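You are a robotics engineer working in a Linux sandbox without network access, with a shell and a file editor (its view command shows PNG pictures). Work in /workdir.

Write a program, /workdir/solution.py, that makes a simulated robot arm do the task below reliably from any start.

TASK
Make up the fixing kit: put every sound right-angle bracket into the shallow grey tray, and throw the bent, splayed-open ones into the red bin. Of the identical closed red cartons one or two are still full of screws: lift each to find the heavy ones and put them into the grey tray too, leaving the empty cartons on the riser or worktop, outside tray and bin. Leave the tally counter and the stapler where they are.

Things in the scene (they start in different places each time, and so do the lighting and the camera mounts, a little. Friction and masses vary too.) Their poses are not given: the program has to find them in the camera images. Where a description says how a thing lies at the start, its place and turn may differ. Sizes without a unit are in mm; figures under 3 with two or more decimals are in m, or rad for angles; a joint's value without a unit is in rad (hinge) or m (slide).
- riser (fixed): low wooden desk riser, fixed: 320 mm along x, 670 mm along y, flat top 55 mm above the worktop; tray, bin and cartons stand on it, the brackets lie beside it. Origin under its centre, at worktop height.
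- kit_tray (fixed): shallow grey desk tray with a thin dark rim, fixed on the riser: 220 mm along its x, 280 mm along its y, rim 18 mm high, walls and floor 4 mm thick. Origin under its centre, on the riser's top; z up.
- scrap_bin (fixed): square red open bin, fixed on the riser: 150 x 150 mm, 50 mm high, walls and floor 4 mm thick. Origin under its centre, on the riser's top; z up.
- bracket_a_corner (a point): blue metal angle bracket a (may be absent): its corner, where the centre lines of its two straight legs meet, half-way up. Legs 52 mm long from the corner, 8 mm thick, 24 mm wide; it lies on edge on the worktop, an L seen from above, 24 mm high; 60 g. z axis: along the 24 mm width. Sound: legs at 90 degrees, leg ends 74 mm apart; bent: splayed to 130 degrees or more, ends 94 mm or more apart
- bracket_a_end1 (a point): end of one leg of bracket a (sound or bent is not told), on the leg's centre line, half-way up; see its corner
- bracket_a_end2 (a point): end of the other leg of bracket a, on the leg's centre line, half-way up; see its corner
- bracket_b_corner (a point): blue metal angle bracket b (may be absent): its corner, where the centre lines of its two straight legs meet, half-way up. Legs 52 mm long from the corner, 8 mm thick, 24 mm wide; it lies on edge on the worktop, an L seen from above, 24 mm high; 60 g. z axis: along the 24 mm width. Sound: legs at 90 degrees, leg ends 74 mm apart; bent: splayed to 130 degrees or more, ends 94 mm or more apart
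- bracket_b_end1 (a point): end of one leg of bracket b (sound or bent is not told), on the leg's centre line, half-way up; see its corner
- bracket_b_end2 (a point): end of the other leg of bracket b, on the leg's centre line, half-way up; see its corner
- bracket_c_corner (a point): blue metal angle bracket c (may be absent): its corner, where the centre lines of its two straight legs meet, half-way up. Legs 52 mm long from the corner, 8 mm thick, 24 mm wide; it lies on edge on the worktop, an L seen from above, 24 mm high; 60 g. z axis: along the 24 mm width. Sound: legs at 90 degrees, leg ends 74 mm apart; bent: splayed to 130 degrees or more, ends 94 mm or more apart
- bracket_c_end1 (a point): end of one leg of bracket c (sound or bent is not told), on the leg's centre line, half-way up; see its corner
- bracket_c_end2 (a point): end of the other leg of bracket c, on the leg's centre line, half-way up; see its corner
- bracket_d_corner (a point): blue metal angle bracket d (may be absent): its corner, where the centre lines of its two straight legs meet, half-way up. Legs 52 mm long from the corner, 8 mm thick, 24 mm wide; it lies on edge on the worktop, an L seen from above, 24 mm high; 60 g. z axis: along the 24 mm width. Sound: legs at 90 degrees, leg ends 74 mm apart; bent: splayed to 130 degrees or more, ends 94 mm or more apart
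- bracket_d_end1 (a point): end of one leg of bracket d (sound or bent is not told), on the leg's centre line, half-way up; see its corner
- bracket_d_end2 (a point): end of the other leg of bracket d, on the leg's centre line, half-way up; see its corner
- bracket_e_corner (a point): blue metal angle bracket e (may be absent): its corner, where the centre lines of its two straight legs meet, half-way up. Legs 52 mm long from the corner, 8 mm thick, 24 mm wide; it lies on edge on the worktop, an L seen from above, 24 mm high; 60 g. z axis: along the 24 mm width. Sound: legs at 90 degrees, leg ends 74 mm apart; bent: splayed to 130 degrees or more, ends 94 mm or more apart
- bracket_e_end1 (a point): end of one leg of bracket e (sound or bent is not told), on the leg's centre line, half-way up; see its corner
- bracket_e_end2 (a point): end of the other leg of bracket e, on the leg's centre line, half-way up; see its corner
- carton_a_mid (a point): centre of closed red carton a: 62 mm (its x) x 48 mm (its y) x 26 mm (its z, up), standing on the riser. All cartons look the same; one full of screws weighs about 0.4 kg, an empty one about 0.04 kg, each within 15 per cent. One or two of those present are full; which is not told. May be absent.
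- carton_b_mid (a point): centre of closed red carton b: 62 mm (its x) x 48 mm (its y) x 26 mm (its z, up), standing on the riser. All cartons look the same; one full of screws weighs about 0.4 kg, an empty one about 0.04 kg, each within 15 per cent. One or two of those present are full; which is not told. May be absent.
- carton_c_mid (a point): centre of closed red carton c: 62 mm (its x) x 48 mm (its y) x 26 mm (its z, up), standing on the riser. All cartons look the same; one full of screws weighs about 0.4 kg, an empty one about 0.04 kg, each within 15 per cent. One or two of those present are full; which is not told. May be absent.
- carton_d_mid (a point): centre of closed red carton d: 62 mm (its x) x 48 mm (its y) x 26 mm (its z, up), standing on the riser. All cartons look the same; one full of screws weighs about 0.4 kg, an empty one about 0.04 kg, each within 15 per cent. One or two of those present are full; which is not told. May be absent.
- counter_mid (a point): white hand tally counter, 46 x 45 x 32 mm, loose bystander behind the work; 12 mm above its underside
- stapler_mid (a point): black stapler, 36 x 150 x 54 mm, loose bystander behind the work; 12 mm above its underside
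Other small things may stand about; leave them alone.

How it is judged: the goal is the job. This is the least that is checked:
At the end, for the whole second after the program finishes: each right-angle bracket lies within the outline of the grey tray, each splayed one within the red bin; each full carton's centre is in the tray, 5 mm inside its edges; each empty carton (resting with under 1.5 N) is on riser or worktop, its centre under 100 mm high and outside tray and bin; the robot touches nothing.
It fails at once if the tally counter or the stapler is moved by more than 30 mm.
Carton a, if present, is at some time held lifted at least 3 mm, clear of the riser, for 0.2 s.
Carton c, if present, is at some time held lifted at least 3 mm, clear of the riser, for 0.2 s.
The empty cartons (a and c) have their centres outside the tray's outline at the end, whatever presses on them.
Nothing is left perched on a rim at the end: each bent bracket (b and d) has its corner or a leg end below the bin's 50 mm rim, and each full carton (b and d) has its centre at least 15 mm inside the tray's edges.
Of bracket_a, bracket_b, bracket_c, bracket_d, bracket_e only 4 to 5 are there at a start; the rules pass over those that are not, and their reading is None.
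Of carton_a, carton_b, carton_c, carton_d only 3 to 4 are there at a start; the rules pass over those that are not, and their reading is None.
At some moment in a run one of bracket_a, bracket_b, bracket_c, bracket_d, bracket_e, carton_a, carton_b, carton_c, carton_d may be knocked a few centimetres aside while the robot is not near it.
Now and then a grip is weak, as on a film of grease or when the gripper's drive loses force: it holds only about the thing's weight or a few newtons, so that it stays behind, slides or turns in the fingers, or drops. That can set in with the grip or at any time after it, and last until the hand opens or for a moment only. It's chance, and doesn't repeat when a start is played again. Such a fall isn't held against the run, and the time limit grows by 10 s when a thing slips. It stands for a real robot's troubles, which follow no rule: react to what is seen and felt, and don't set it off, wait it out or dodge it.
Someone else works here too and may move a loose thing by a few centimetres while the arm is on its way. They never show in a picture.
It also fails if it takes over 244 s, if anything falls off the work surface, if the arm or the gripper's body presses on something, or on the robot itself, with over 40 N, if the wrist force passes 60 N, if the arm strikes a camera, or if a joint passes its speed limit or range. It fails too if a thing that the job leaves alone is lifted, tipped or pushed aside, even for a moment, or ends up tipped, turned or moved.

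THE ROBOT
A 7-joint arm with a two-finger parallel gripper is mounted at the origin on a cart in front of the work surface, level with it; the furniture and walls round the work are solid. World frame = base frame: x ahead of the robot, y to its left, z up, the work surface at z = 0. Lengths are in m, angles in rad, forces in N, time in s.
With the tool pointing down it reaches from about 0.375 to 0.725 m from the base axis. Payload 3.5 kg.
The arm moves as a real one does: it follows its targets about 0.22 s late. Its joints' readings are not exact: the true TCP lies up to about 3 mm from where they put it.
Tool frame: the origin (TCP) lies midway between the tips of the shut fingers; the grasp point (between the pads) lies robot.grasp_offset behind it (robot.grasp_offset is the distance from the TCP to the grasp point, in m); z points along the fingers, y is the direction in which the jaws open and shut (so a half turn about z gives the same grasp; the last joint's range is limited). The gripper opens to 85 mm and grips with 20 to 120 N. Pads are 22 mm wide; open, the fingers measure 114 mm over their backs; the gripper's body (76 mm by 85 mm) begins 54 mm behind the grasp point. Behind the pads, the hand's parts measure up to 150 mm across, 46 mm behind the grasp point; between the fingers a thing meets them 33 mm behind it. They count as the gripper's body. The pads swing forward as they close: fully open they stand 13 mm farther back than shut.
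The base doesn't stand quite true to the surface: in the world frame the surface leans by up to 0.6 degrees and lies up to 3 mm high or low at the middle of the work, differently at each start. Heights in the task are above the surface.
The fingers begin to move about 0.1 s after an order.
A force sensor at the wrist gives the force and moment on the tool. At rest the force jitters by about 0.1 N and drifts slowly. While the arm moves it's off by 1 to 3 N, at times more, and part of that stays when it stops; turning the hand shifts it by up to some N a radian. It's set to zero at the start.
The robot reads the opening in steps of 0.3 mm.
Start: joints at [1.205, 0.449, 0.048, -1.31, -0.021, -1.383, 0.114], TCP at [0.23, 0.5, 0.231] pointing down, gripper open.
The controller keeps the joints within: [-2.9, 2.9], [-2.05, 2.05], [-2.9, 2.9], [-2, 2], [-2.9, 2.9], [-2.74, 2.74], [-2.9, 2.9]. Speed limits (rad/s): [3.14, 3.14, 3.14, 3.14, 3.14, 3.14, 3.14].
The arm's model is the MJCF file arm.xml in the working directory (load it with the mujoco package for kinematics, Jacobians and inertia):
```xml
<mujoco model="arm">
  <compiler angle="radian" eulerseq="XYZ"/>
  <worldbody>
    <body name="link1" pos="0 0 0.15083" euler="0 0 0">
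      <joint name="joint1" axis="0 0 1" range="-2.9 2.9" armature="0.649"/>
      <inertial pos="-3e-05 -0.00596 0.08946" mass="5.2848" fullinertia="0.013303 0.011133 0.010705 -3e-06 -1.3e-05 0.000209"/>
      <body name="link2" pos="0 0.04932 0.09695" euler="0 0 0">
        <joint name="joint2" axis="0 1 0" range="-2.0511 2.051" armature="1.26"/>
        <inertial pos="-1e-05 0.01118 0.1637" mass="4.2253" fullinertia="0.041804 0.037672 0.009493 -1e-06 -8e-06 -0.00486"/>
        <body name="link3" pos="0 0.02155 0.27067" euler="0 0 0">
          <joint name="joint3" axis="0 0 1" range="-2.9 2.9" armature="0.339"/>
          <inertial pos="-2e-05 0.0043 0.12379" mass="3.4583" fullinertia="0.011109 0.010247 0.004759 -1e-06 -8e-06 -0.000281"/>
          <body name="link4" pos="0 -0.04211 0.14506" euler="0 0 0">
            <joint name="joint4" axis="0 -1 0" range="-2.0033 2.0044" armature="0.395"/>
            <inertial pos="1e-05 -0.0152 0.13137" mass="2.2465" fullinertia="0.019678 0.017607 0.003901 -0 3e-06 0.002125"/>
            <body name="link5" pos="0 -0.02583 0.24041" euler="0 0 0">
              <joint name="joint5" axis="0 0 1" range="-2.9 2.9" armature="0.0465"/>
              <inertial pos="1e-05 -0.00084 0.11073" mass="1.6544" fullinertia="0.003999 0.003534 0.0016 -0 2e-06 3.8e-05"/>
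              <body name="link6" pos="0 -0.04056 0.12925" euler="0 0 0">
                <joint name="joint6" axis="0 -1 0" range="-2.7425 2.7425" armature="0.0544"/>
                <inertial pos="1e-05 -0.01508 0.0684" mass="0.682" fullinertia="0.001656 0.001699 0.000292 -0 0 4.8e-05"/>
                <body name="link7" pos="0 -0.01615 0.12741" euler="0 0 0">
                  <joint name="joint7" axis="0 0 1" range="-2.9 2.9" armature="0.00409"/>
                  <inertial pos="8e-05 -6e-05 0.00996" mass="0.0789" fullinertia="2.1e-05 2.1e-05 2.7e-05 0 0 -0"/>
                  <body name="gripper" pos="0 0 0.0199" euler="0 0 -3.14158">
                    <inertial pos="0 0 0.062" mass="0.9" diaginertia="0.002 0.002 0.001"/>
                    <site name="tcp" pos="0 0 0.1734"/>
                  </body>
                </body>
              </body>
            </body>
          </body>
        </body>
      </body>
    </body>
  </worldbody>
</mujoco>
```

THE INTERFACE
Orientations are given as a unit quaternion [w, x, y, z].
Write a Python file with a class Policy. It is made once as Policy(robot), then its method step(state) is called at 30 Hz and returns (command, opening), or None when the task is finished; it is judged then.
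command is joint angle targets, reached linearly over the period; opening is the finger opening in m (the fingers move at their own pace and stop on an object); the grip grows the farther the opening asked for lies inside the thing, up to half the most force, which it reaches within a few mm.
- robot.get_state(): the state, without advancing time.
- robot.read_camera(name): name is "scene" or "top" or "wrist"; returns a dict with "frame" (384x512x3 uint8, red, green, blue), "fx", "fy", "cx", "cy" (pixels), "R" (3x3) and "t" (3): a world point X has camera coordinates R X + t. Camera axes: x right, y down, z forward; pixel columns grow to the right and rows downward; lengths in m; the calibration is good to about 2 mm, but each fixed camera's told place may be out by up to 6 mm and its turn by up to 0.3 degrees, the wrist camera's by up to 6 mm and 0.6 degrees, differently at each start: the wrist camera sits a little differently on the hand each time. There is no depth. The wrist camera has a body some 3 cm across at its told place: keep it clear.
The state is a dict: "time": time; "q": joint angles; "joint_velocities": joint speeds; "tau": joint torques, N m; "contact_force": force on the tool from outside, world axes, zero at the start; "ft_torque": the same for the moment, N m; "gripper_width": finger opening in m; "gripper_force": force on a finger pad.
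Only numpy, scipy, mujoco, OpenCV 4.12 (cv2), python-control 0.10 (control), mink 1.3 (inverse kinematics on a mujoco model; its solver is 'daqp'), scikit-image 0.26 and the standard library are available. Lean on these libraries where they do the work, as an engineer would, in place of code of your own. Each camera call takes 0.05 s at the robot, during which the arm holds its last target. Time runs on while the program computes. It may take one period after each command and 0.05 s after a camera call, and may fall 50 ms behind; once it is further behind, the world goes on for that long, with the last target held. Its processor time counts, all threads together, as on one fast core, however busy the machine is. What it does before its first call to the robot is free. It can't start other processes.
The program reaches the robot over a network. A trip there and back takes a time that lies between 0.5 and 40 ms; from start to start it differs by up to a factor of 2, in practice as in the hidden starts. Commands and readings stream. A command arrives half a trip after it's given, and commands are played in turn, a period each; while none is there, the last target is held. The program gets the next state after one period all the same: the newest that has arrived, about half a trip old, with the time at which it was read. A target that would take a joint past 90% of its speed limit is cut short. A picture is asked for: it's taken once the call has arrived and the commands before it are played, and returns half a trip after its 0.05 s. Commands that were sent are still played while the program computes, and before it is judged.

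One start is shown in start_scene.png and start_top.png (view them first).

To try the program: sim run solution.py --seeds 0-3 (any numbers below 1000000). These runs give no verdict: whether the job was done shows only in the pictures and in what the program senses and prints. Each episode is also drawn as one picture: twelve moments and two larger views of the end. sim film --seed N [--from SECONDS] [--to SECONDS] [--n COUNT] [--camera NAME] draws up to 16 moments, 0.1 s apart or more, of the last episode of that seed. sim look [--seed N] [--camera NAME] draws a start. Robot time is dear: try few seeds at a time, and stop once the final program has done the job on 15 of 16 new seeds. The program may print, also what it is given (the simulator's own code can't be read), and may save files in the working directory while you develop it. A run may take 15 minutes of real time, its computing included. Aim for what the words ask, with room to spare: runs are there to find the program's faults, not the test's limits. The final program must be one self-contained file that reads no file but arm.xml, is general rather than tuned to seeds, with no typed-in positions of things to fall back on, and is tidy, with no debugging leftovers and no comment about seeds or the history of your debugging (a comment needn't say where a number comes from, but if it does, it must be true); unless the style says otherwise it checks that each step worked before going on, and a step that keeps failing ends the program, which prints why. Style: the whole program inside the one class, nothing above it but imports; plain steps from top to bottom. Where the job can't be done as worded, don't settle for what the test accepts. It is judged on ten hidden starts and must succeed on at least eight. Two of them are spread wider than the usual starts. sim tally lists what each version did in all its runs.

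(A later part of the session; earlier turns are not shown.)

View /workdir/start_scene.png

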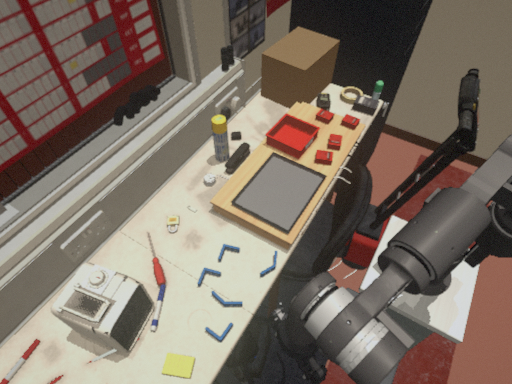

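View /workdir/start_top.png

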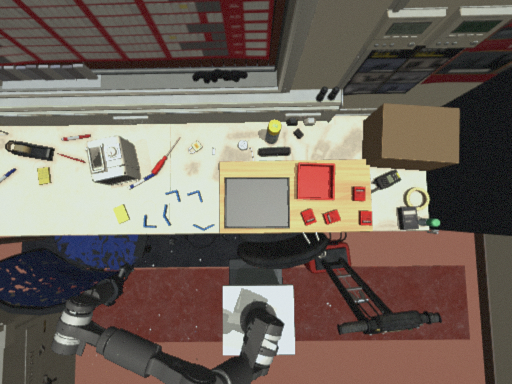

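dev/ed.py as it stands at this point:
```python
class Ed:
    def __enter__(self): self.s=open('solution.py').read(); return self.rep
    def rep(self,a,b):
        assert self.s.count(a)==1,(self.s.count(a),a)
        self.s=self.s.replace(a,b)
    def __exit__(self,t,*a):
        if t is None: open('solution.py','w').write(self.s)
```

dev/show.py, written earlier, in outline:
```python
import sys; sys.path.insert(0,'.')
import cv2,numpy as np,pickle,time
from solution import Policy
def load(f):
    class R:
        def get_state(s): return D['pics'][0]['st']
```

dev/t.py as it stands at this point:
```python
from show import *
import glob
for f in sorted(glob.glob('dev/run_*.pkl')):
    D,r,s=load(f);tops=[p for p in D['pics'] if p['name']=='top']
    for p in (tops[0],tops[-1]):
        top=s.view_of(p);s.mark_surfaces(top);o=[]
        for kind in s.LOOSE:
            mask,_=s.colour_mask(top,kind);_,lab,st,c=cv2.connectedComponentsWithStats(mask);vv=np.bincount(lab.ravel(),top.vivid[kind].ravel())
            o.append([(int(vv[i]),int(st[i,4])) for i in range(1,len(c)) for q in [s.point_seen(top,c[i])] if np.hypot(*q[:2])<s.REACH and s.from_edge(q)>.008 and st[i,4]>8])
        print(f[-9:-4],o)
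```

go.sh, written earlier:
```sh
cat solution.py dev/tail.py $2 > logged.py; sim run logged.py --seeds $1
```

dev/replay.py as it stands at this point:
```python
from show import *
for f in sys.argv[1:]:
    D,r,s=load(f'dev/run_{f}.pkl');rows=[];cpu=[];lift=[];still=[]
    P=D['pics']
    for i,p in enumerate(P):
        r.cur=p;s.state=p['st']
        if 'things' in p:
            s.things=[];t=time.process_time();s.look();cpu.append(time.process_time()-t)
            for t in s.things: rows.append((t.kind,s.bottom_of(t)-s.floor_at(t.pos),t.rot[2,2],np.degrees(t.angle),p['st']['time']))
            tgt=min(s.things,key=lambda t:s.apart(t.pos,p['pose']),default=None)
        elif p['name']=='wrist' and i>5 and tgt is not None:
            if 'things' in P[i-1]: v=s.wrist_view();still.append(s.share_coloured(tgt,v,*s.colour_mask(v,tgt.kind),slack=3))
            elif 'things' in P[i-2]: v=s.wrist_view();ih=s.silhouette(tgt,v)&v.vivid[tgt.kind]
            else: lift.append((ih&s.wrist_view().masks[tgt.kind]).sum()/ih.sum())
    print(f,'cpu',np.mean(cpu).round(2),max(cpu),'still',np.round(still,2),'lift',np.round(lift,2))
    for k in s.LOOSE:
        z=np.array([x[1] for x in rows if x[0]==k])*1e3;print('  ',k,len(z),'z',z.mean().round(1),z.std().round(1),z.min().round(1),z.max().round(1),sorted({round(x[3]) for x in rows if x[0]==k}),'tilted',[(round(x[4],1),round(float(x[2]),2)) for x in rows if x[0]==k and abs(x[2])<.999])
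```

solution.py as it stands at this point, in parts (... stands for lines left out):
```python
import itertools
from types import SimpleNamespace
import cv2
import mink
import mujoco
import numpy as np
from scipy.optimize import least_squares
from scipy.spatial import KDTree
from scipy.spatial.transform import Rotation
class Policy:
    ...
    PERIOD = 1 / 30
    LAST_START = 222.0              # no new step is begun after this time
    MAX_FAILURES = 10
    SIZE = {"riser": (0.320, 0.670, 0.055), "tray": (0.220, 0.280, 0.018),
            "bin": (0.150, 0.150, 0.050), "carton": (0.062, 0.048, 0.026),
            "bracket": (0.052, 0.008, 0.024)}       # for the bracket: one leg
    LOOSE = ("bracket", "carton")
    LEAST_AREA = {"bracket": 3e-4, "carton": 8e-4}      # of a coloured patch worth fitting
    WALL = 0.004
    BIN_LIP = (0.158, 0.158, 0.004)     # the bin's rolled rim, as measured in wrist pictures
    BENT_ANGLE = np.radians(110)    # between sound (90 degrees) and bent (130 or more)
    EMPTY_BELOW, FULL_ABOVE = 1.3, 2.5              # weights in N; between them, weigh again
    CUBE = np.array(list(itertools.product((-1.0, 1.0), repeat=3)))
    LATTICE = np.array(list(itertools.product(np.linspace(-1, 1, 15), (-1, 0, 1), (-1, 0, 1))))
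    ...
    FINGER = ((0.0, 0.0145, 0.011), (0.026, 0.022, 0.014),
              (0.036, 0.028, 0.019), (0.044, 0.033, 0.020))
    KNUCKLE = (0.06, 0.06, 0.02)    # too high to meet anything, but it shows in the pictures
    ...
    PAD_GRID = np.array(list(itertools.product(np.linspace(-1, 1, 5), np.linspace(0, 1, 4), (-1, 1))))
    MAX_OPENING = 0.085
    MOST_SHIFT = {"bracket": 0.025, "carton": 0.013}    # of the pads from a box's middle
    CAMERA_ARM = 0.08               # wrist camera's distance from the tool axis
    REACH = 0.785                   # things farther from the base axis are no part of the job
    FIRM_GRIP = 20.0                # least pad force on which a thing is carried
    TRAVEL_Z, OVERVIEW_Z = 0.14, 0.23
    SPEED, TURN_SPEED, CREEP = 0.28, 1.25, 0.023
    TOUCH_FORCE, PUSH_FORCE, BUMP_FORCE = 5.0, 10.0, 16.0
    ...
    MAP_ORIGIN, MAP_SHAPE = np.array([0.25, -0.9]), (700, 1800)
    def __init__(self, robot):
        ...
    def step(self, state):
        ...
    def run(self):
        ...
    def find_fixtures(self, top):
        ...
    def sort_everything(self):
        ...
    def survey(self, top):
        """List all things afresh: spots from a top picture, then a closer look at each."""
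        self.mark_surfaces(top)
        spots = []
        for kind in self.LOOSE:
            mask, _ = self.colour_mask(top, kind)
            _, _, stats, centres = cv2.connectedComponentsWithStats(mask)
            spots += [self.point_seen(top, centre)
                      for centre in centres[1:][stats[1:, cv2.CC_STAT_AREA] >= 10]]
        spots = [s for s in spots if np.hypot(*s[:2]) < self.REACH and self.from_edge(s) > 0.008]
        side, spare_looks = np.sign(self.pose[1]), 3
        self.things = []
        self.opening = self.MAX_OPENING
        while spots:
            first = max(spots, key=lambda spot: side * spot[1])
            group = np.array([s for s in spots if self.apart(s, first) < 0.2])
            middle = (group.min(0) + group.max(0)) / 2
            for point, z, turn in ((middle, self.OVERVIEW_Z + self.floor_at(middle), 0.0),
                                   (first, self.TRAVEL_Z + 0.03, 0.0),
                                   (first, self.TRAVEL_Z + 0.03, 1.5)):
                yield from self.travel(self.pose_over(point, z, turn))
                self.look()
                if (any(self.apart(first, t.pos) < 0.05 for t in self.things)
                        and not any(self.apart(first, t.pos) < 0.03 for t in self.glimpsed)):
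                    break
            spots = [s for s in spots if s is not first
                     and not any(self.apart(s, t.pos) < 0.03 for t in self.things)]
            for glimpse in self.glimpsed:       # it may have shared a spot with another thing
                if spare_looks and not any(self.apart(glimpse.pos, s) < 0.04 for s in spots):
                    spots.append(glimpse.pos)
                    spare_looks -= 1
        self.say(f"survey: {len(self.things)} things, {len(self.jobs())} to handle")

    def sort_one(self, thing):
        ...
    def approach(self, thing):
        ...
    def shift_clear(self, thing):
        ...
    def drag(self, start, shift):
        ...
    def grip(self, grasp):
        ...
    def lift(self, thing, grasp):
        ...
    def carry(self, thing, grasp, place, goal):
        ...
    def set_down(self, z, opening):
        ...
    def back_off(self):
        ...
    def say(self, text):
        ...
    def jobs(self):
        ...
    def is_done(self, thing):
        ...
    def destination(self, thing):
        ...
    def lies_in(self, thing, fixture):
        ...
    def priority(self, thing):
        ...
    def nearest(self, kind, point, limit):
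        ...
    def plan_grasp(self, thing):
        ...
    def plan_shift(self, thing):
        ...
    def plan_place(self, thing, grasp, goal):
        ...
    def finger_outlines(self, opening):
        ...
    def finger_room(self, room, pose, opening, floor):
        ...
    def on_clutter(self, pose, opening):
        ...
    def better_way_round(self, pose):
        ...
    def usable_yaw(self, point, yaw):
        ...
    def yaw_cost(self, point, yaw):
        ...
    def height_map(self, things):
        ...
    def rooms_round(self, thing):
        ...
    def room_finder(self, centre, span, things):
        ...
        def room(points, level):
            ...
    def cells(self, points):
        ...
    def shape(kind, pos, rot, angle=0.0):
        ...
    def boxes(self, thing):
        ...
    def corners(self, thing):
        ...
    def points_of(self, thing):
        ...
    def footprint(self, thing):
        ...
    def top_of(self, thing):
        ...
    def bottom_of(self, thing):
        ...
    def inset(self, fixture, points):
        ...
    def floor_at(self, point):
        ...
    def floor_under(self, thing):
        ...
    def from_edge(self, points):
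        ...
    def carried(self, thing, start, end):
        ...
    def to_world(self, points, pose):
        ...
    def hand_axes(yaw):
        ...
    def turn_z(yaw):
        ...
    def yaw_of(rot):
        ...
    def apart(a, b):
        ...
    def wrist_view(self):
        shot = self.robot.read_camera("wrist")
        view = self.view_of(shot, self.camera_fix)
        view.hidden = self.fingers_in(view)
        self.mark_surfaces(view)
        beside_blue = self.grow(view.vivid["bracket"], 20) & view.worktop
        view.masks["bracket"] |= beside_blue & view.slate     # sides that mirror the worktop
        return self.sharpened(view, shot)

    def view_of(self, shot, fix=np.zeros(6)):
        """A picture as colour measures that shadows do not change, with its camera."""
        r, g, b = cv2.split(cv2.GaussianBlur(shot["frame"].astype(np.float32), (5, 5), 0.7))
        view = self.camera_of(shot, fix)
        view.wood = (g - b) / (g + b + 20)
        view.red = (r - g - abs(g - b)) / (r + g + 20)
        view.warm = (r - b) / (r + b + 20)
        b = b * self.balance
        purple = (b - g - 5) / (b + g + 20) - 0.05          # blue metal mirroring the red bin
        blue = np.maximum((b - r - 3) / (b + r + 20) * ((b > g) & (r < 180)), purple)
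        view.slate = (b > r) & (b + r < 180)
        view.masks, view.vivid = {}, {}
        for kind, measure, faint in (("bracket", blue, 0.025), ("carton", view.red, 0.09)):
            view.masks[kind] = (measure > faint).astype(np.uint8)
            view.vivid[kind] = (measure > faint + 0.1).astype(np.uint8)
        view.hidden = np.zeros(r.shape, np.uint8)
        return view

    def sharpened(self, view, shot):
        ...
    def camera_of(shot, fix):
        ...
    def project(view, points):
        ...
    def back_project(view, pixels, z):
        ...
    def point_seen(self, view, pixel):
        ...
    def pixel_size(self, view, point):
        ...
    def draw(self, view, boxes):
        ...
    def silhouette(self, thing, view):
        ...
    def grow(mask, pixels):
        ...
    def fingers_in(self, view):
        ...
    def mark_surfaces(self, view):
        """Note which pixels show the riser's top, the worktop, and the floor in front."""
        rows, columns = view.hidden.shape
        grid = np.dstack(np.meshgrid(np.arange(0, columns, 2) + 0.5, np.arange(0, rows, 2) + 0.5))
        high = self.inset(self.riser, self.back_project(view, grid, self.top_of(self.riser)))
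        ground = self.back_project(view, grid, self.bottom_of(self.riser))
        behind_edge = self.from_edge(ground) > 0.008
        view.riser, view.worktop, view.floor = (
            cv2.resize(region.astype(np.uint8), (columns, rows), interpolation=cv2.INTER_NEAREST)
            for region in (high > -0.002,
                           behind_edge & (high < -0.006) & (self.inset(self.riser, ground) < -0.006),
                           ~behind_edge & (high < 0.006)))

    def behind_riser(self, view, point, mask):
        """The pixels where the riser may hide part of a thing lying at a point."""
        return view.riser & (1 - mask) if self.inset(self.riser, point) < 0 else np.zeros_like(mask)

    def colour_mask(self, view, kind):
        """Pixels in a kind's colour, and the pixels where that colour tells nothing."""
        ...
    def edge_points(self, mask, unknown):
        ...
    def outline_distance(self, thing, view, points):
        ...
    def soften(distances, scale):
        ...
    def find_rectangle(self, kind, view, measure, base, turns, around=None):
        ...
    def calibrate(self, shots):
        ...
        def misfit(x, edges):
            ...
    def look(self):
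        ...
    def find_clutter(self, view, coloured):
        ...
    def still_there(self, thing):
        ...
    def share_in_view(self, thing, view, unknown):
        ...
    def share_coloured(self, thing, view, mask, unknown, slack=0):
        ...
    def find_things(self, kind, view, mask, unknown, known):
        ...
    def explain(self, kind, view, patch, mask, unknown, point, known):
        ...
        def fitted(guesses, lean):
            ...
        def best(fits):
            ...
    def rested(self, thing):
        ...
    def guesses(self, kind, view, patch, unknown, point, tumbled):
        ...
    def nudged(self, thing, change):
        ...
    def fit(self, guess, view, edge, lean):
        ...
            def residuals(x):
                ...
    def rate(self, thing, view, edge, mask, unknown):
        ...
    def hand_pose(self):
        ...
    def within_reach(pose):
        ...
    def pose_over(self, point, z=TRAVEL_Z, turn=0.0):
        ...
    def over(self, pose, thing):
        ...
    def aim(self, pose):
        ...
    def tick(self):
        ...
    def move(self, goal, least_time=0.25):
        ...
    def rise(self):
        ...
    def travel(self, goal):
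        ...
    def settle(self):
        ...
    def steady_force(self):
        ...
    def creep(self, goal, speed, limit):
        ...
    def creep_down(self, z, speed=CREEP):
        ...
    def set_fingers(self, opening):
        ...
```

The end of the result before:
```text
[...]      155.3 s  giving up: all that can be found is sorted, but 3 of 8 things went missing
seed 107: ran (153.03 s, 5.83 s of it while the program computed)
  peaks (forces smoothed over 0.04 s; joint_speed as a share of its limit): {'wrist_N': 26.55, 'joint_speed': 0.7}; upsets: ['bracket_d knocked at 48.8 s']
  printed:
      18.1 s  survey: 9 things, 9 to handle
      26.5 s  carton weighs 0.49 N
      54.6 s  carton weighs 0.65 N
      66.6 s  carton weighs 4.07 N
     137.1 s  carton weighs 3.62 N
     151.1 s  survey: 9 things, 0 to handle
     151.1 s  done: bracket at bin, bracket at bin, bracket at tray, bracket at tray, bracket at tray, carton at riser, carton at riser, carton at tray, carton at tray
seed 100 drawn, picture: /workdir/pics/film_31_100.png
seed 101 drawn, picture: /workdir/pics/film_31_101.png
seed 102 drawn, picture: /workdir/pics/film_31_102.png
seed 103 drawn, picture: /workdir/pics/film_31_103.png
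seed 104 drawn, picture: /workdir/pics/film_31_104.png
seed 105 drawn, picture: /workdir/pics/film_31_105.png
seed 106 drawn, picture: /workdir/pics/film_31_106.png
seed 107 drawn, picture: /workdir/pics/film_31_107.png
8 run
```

```bash
cd /workdir; cat > dev/ends.py <<'E'
import sys,cv2,glob,numpy as np,os
ims=[]
for s in sys.argv[1:]:
    f=max(glob.glob(f'pics/film_*_{s}.png'),key=os.path.getmtime);im=cv2.imread(f)[675:,600:]
    im=cv2.resize(im[150:300,130:480],None,fx=2.7,fy=2.7,interpolation=cv2.INTER_CUBIC);cv2.putText(im,s,(5,30),0,1,(255,0,255),2);ims.append(im)
cv2.imwrite('dev/m.png',np.vstack([np.hstack(ims[i:i+2]) for i in range(0,len(ims),2)]))
E
python dev/ends.py $(seq 100 107); sed -n '/seed 106: ran/,/seed 107/p' dev/final1.txt; sim film --seed 106 --from 140 --to 156 --n 16 --camera wrist
```

View /workdir/dev/m.png

View /workdir/pics/part_5_106.png

```text
seed 106: ran (157.27 s, 9.95 s of it while the program computed)
  peaks (forces smoothed over 0.04 s; joint_speed as a share of its limit): {'wrist_N': 24.3, 'joint_speed': 0.77}; upsets: ['bracket_c knocked at 39.2 s']
  printed:
      22.5 s  survey: 8 things, 8 to handle
      37.5 s  bracket put down: tray
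      45.6 s  carton weighs 3.97 N
      51.7 s  carton put down: tray
      58.7 s  carton weighs 4.64 N
      65.1 s  carton put down: tray
      80.0 s  bracket put down: bin
      96.3 s  bracket put down: bin
     103.3 s  carton weighs 0.33 N
     108.8 s  carton put down: riser
     123.8 s  bracket put down: tray
     137.7 s  bracket put down: tray
     155.3 s  survey: 5 things, 0 to handle
     155.3 s  giving up: all that can be found is sorted, but 3 of 8 things went missing
seed 107: ran (153.03 s, 5.83 s of it while the program computed)
picture: /workdir/pics/part_5_106.png
```

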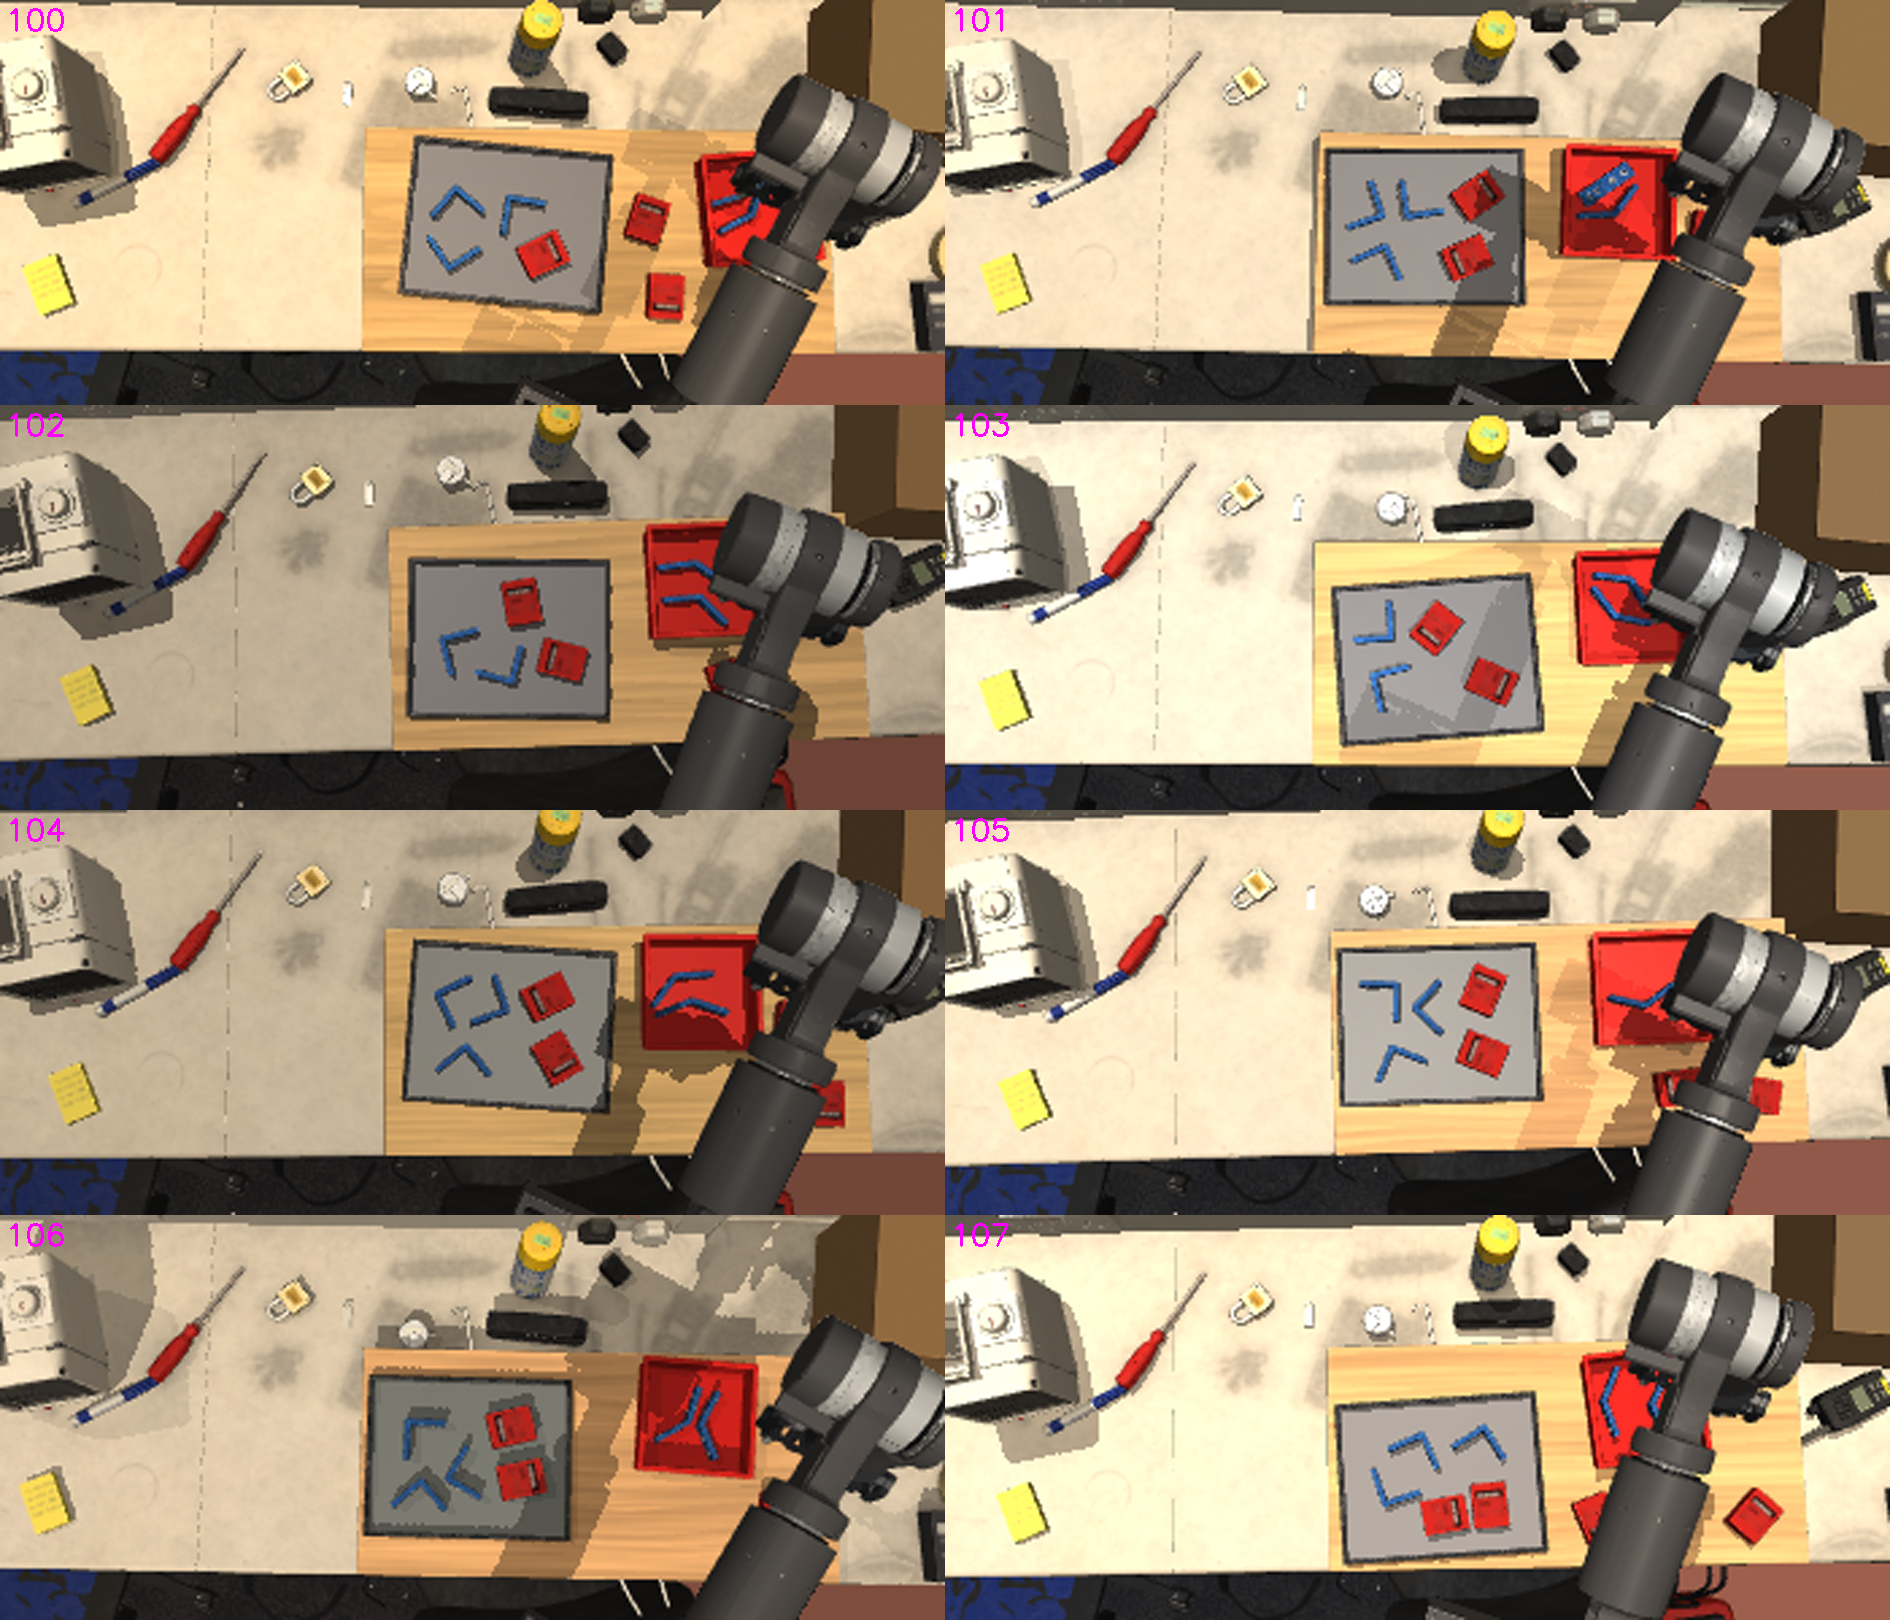

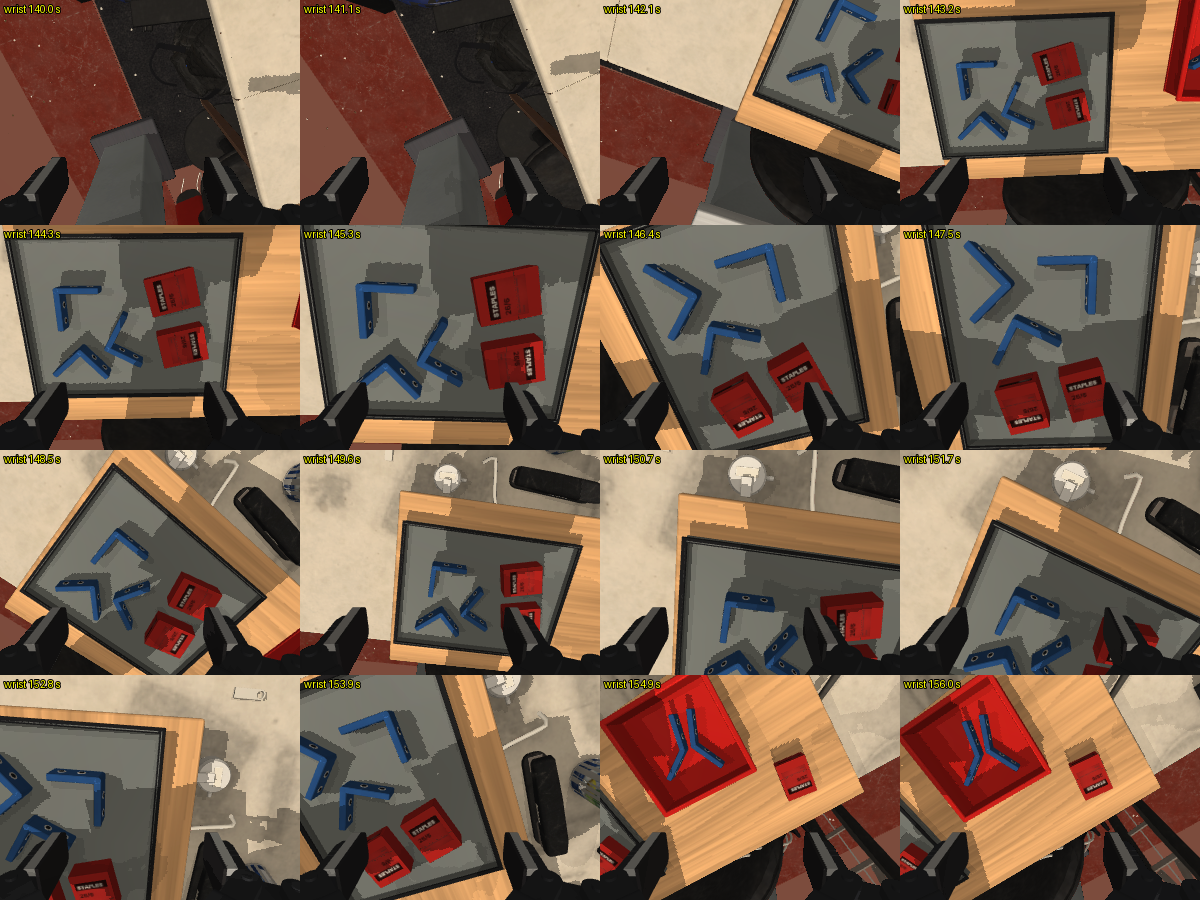

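```bash
cd /workdir; cat > dev/e12.py <<'E'
from ed import Ed
with Ed() as rep:
    rep('''        self.mark_surfaces(top)
''','''        self.mark_surfaces(top)
        self.discount_tray(top)
''')
    rep('''        self.mark_surfaces(view)
''','''        self.mark_surfaces(view)
        self.discount_tray(view)
''')
    rep('''        blue = np.maximum(''','''        view.blue = np.maximum(''')
    rep('''(("bracket", blue, 0.025)''','''(("bracket", view.blue, 0.025)''')
    rep('''the riser's top, the worktop, and the floor in front."""''','''the riser's top, the tray, the worktop and the floor."""''')
    rep('''        high = self.inset(self.riser, self.back_project(view, grid, self.top_of(self.riser)))
''','''        raised = self.back_project(view, grid, self.top_of(self.riser))
        high = self.inset(self.riser, raised)
''')
    rep('view.riser, view.worktop, view.floor = (','view.riser, view.tray, view.worktop, view.floor = (')
    rep('''            for region in (high > -0.002,
''','''            for region in (high > -0.002,
                           self.inset(self.tray, raised) > -0.008,
''')
    rep('''    def behind_riser(''','''    def discount_tray(self, view):
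        """Some lamps make the tray bluish: on it, a bracket must be bluer than its bluest parts."""
        pixel = max(self.pixel_size(view, self.tray.pos), 4e-4)
        near_things = self.grow(view.vivid["bracket"] | view.vivid["carton"], int(0.01 / pixel))
        bare = (view.tray & (1 - view.hidden) & (1 - near_things)) > 0
        if bare.sum() > 500:
            level = np.percentile(view.blue[bare], 95) + 0.015
            view.masks["bracket"][(view.tray > 0) & (view.blue < level)] = 0

    def behind_riser(''')
E
python dev/e12.py; bash dev/go.sh 106 | grep -v 'grasp\|put down'; ls -t dev/run_*.pkl | sed 's/.*run_//;s/.pkl//' | head -8| xargs -P4 -n1 python dev/replay.py | grep bracket| cut -c1-250; python dev/show.py $(ls -t dev/run_*.pkl | head -1) 100 170 redo all
```

View /workdir/dev/m.png

```text
seed 106: ran (145.27 s, 6.74 s of it while the program computed)
  peaks (forces smoothed over 0.04 s; joint_speed as a share of its limit): {'wrist_N': 24.84, 'joint_speed': 0.8}; upsets: ['bracket_c knocked at 39.2 s']
  printed:
      22.8 s  survey: 8 things, 8 to handle
      45.2 s  carton weighs 3.75 N
      58.3 s  carton weighs 4.54 N
     103.6 s  carton weighs 0.32 N
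     143.2 s  survey: 8 things, 0 to handle
     143.2 s  done: bracket at bin, bracket at bin, bracket at tray, bracket at tray, bracket at tray, carton at riser, carton at tray, carton at tray
    dev/run_65854.pkl fix [ 0.      0.0008 -0.0002 -0.0004 -0.0032 -0.0014] bal 1.083 dz -0.0014
seed 106 drawn, picture: /workdir/pics/film_32_106.png
1 run
   bracket 31 z -0.7 2.3 -9.9 1.2 [90, 91, 92, 97, 99, 130, 131, 138, 139] tilted [(22.8, 0.95), (22.8, 0.96)]
   bracket 28 z -1.1 1.2 -3.6 1.3 [88, 89, 90, 91, 92, 93, 130, 138] tilted []
   bracket 38 z -2.8 2.2 -10.4 -0.5 [89, 90, 91, 92, 130, 131, 132, 133, 138, 139] tilted [(184.4, 0.16), (204.9, 0.16), (206.6, 0.19)]
   bracket 41 z -0.3 0.8 -2.9 2.0 [89, 90, 91, 92, 130, 131, 132, 133, 136, 137, 138, 139, 140] tilted []
   bracket 28 z -0.0 1.1 -1.7 3.2 [89, 90, 91, 138] tilted []
   bracket 21 z -2.3 1.4 -6.1 -0.0 [89, 90, 91, 92, 93, 129, 130, 137, 138] tilted [(97.3, 0.99)]
   bracket 54 z -2.0 0.9 -4.4 -0.3 [90, 91, 92, 93, 125, 126, 127, 129, 130, 131, 137, 138, 139] tilted [(100.1, 0.0), (102.9, 0.0), (113.0, 0.0), (137.0, 0.0), (191.8, 0.0)]
   bracket 38 z -2.2 1.6 -5.4 0.3 [88, 89, 90, 91, 129, 130, 131, 136, 137, 138, 140, 148] tilted [(128.1, 0.0), (132.2, 0.0), (142.3, 0.0), (227.1, 0.0)]
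```

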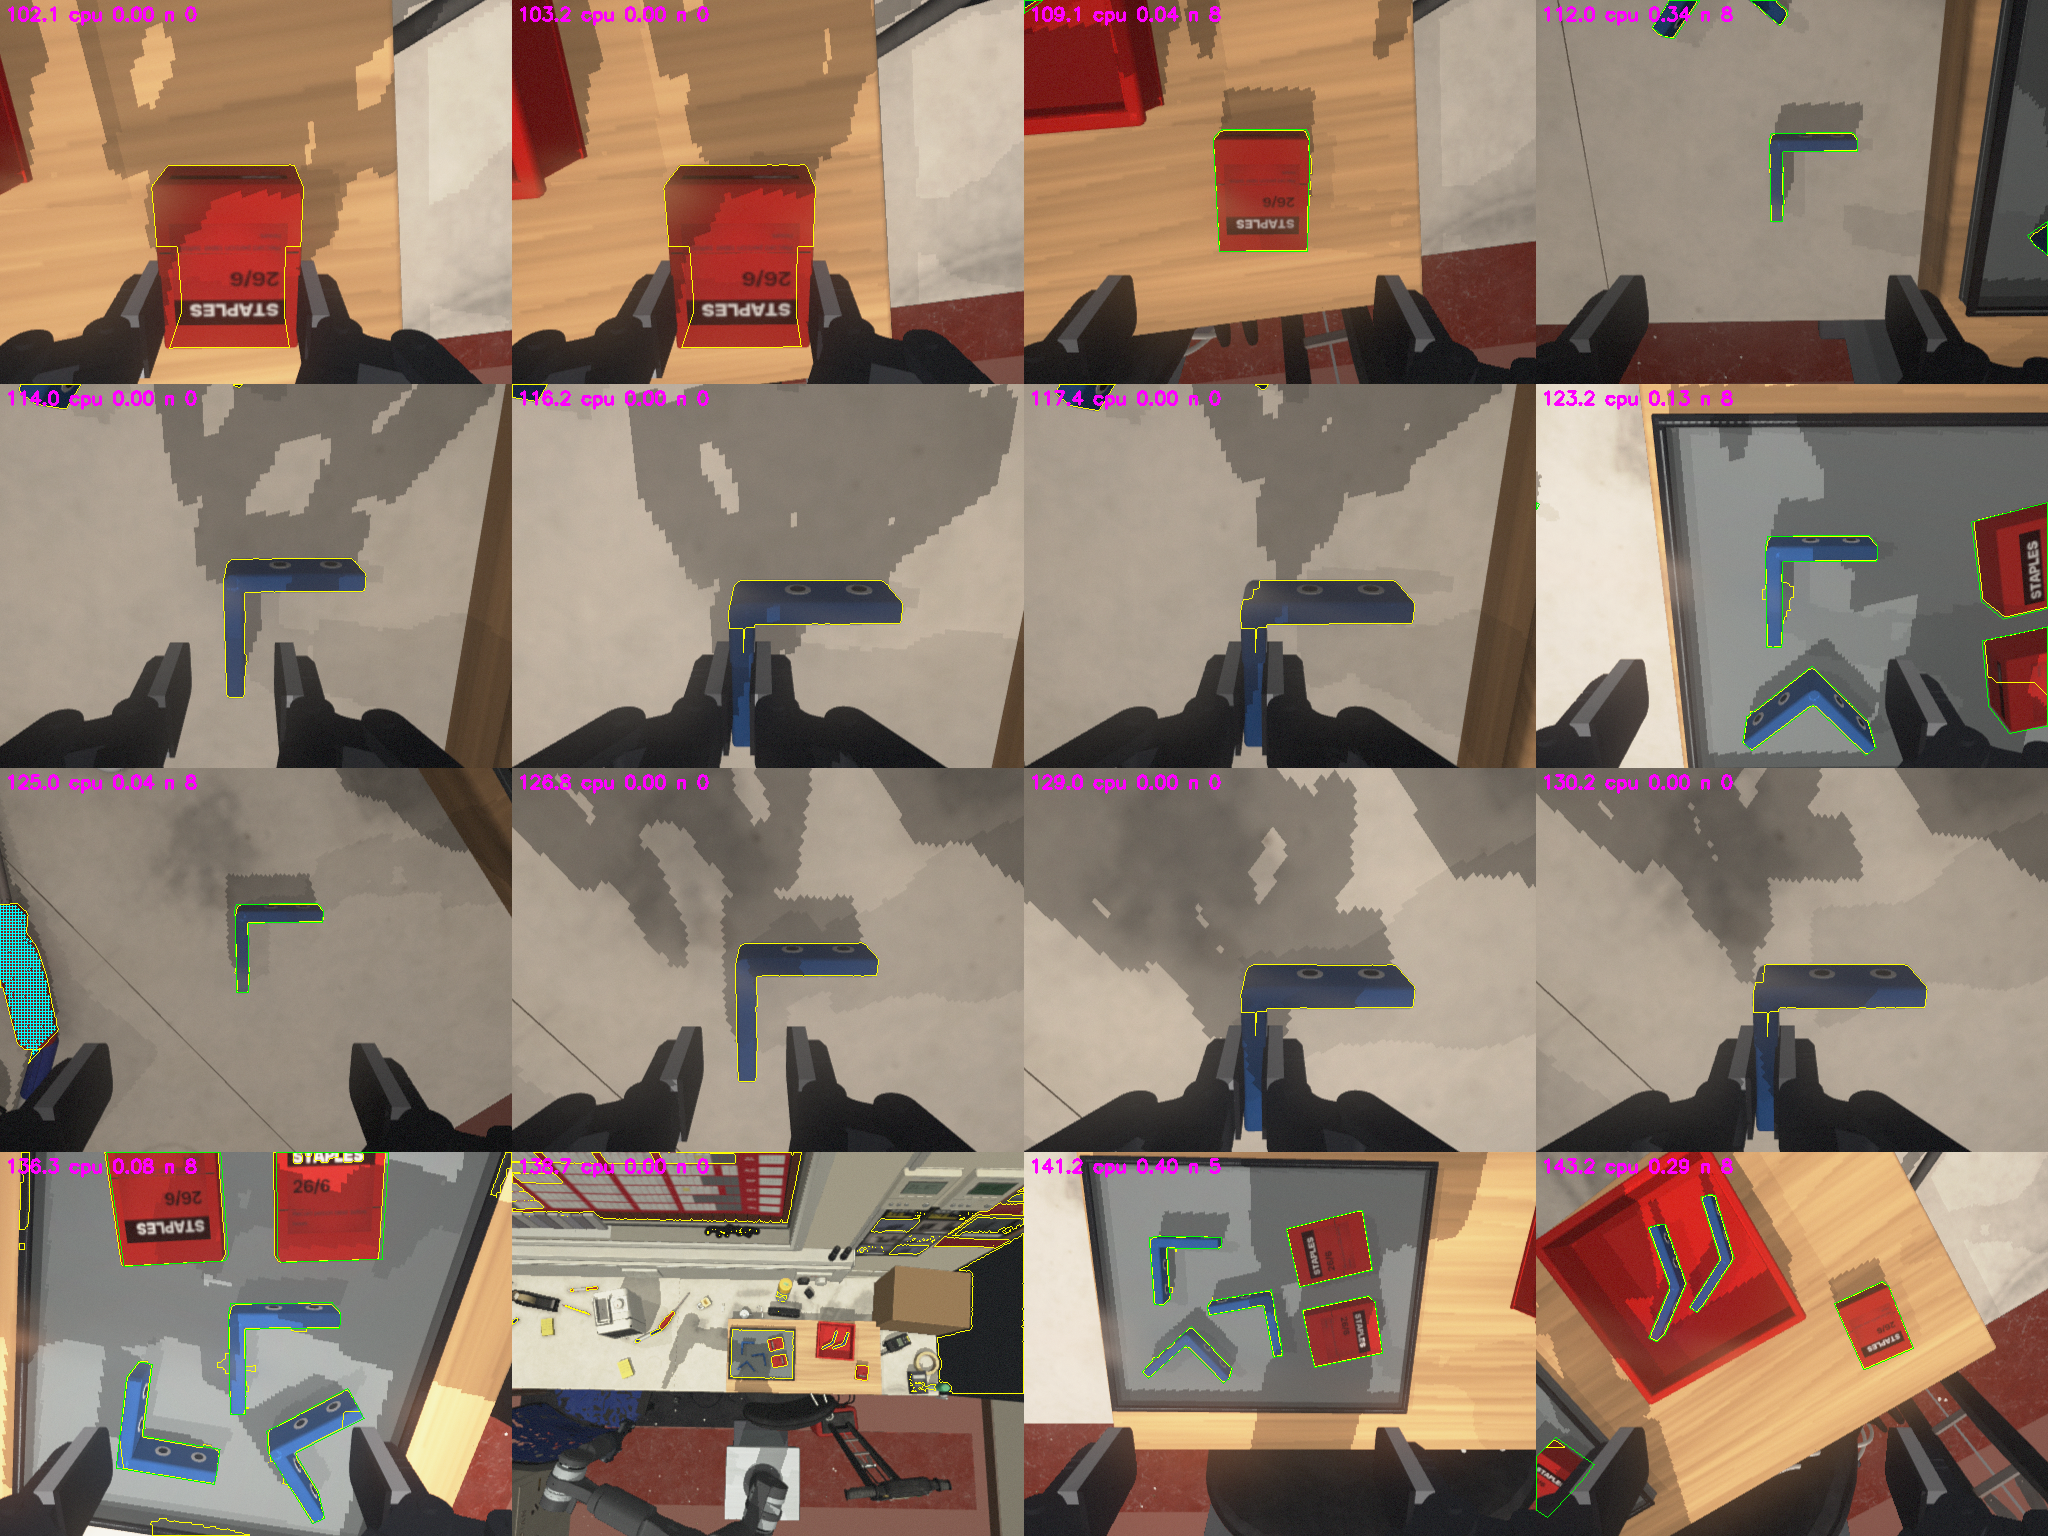

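```bash
cd /workdir; sed -i 's/"""Some lamps make the tray bluish: on it,/"""The tray can look bluish: on it,/' solution.py; cat > dev/t.py <<'E'
from show import *
yy,xx=np.mgrid[:384,:512];g=np.exp(-((xx-235)**2+(yy-190)**2)/2/55**2)[...,None]
for f in sys.argv[1:]:
  D,r,s=load(f'dev/run_{f}.pkl');out=[]
  for a in (0,.15,.3,.45):
    ok={'bracket':[], 'carton':[]}
    for p in D['pics']:
        if 'things' not in p: continue
        t=min(p['things'],key=lambda t:s.apart(t.pos,p['pose']),default=None)
        if t is None or s.apart(t.pos,p['pose'])>.03 or p['pose'][2]>.15 or s.inset(s.bin,t.pos)>0 or s.inset(s.tray,t.pos)>0: continue
        fr=p['frame'].astype('f');fr=fr*(1-a*g)+a*g*cv2.GaussianBlur(fr,(0,0),60).mean((0,1))
        r.cur=dict(p,frame=fr.astype('uint8'));s.state=p['st'];s.things=[t];s.look();n=s.nearest(t.kind,t.pos,.006)
        ok[t.kind].append(n is not None and n is not t and abs(n.pos[2]-t.pos[2])<.007)
    out.append((a,*['%d/%d'%(sum(v),len(v)) for v in ok.values()]))
  print(f,out)
E
echo 65854 04463 78952 67751 | xargs -P4 -n1 python dev/t.py
```

```text
04463 [(0, '3/3', '6/6'), (0.15, '3/3', '6/6'), (0.3, '2/3', '6/6'), (0.45, '0/3', '6/6')]
65854 [(0, '5/5', '4/4'), (0.15, '5/5', '4/4'), (0.3, '5/5', '4/4'), (0.45, '4/5', '4/4')]
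67751 [(0, '10/10', '3/3'), (0.15, '10/10', '3/3'), (0.3, '10/10', '3/3'), (0.45, '10/10', '3/3')]
78952 [(0, '8/10', '4/4'), (0.15, '8/10', '4/4'), (0.3, '7/10', '4/4'), (0.45, '5/10', '4/4')]
```

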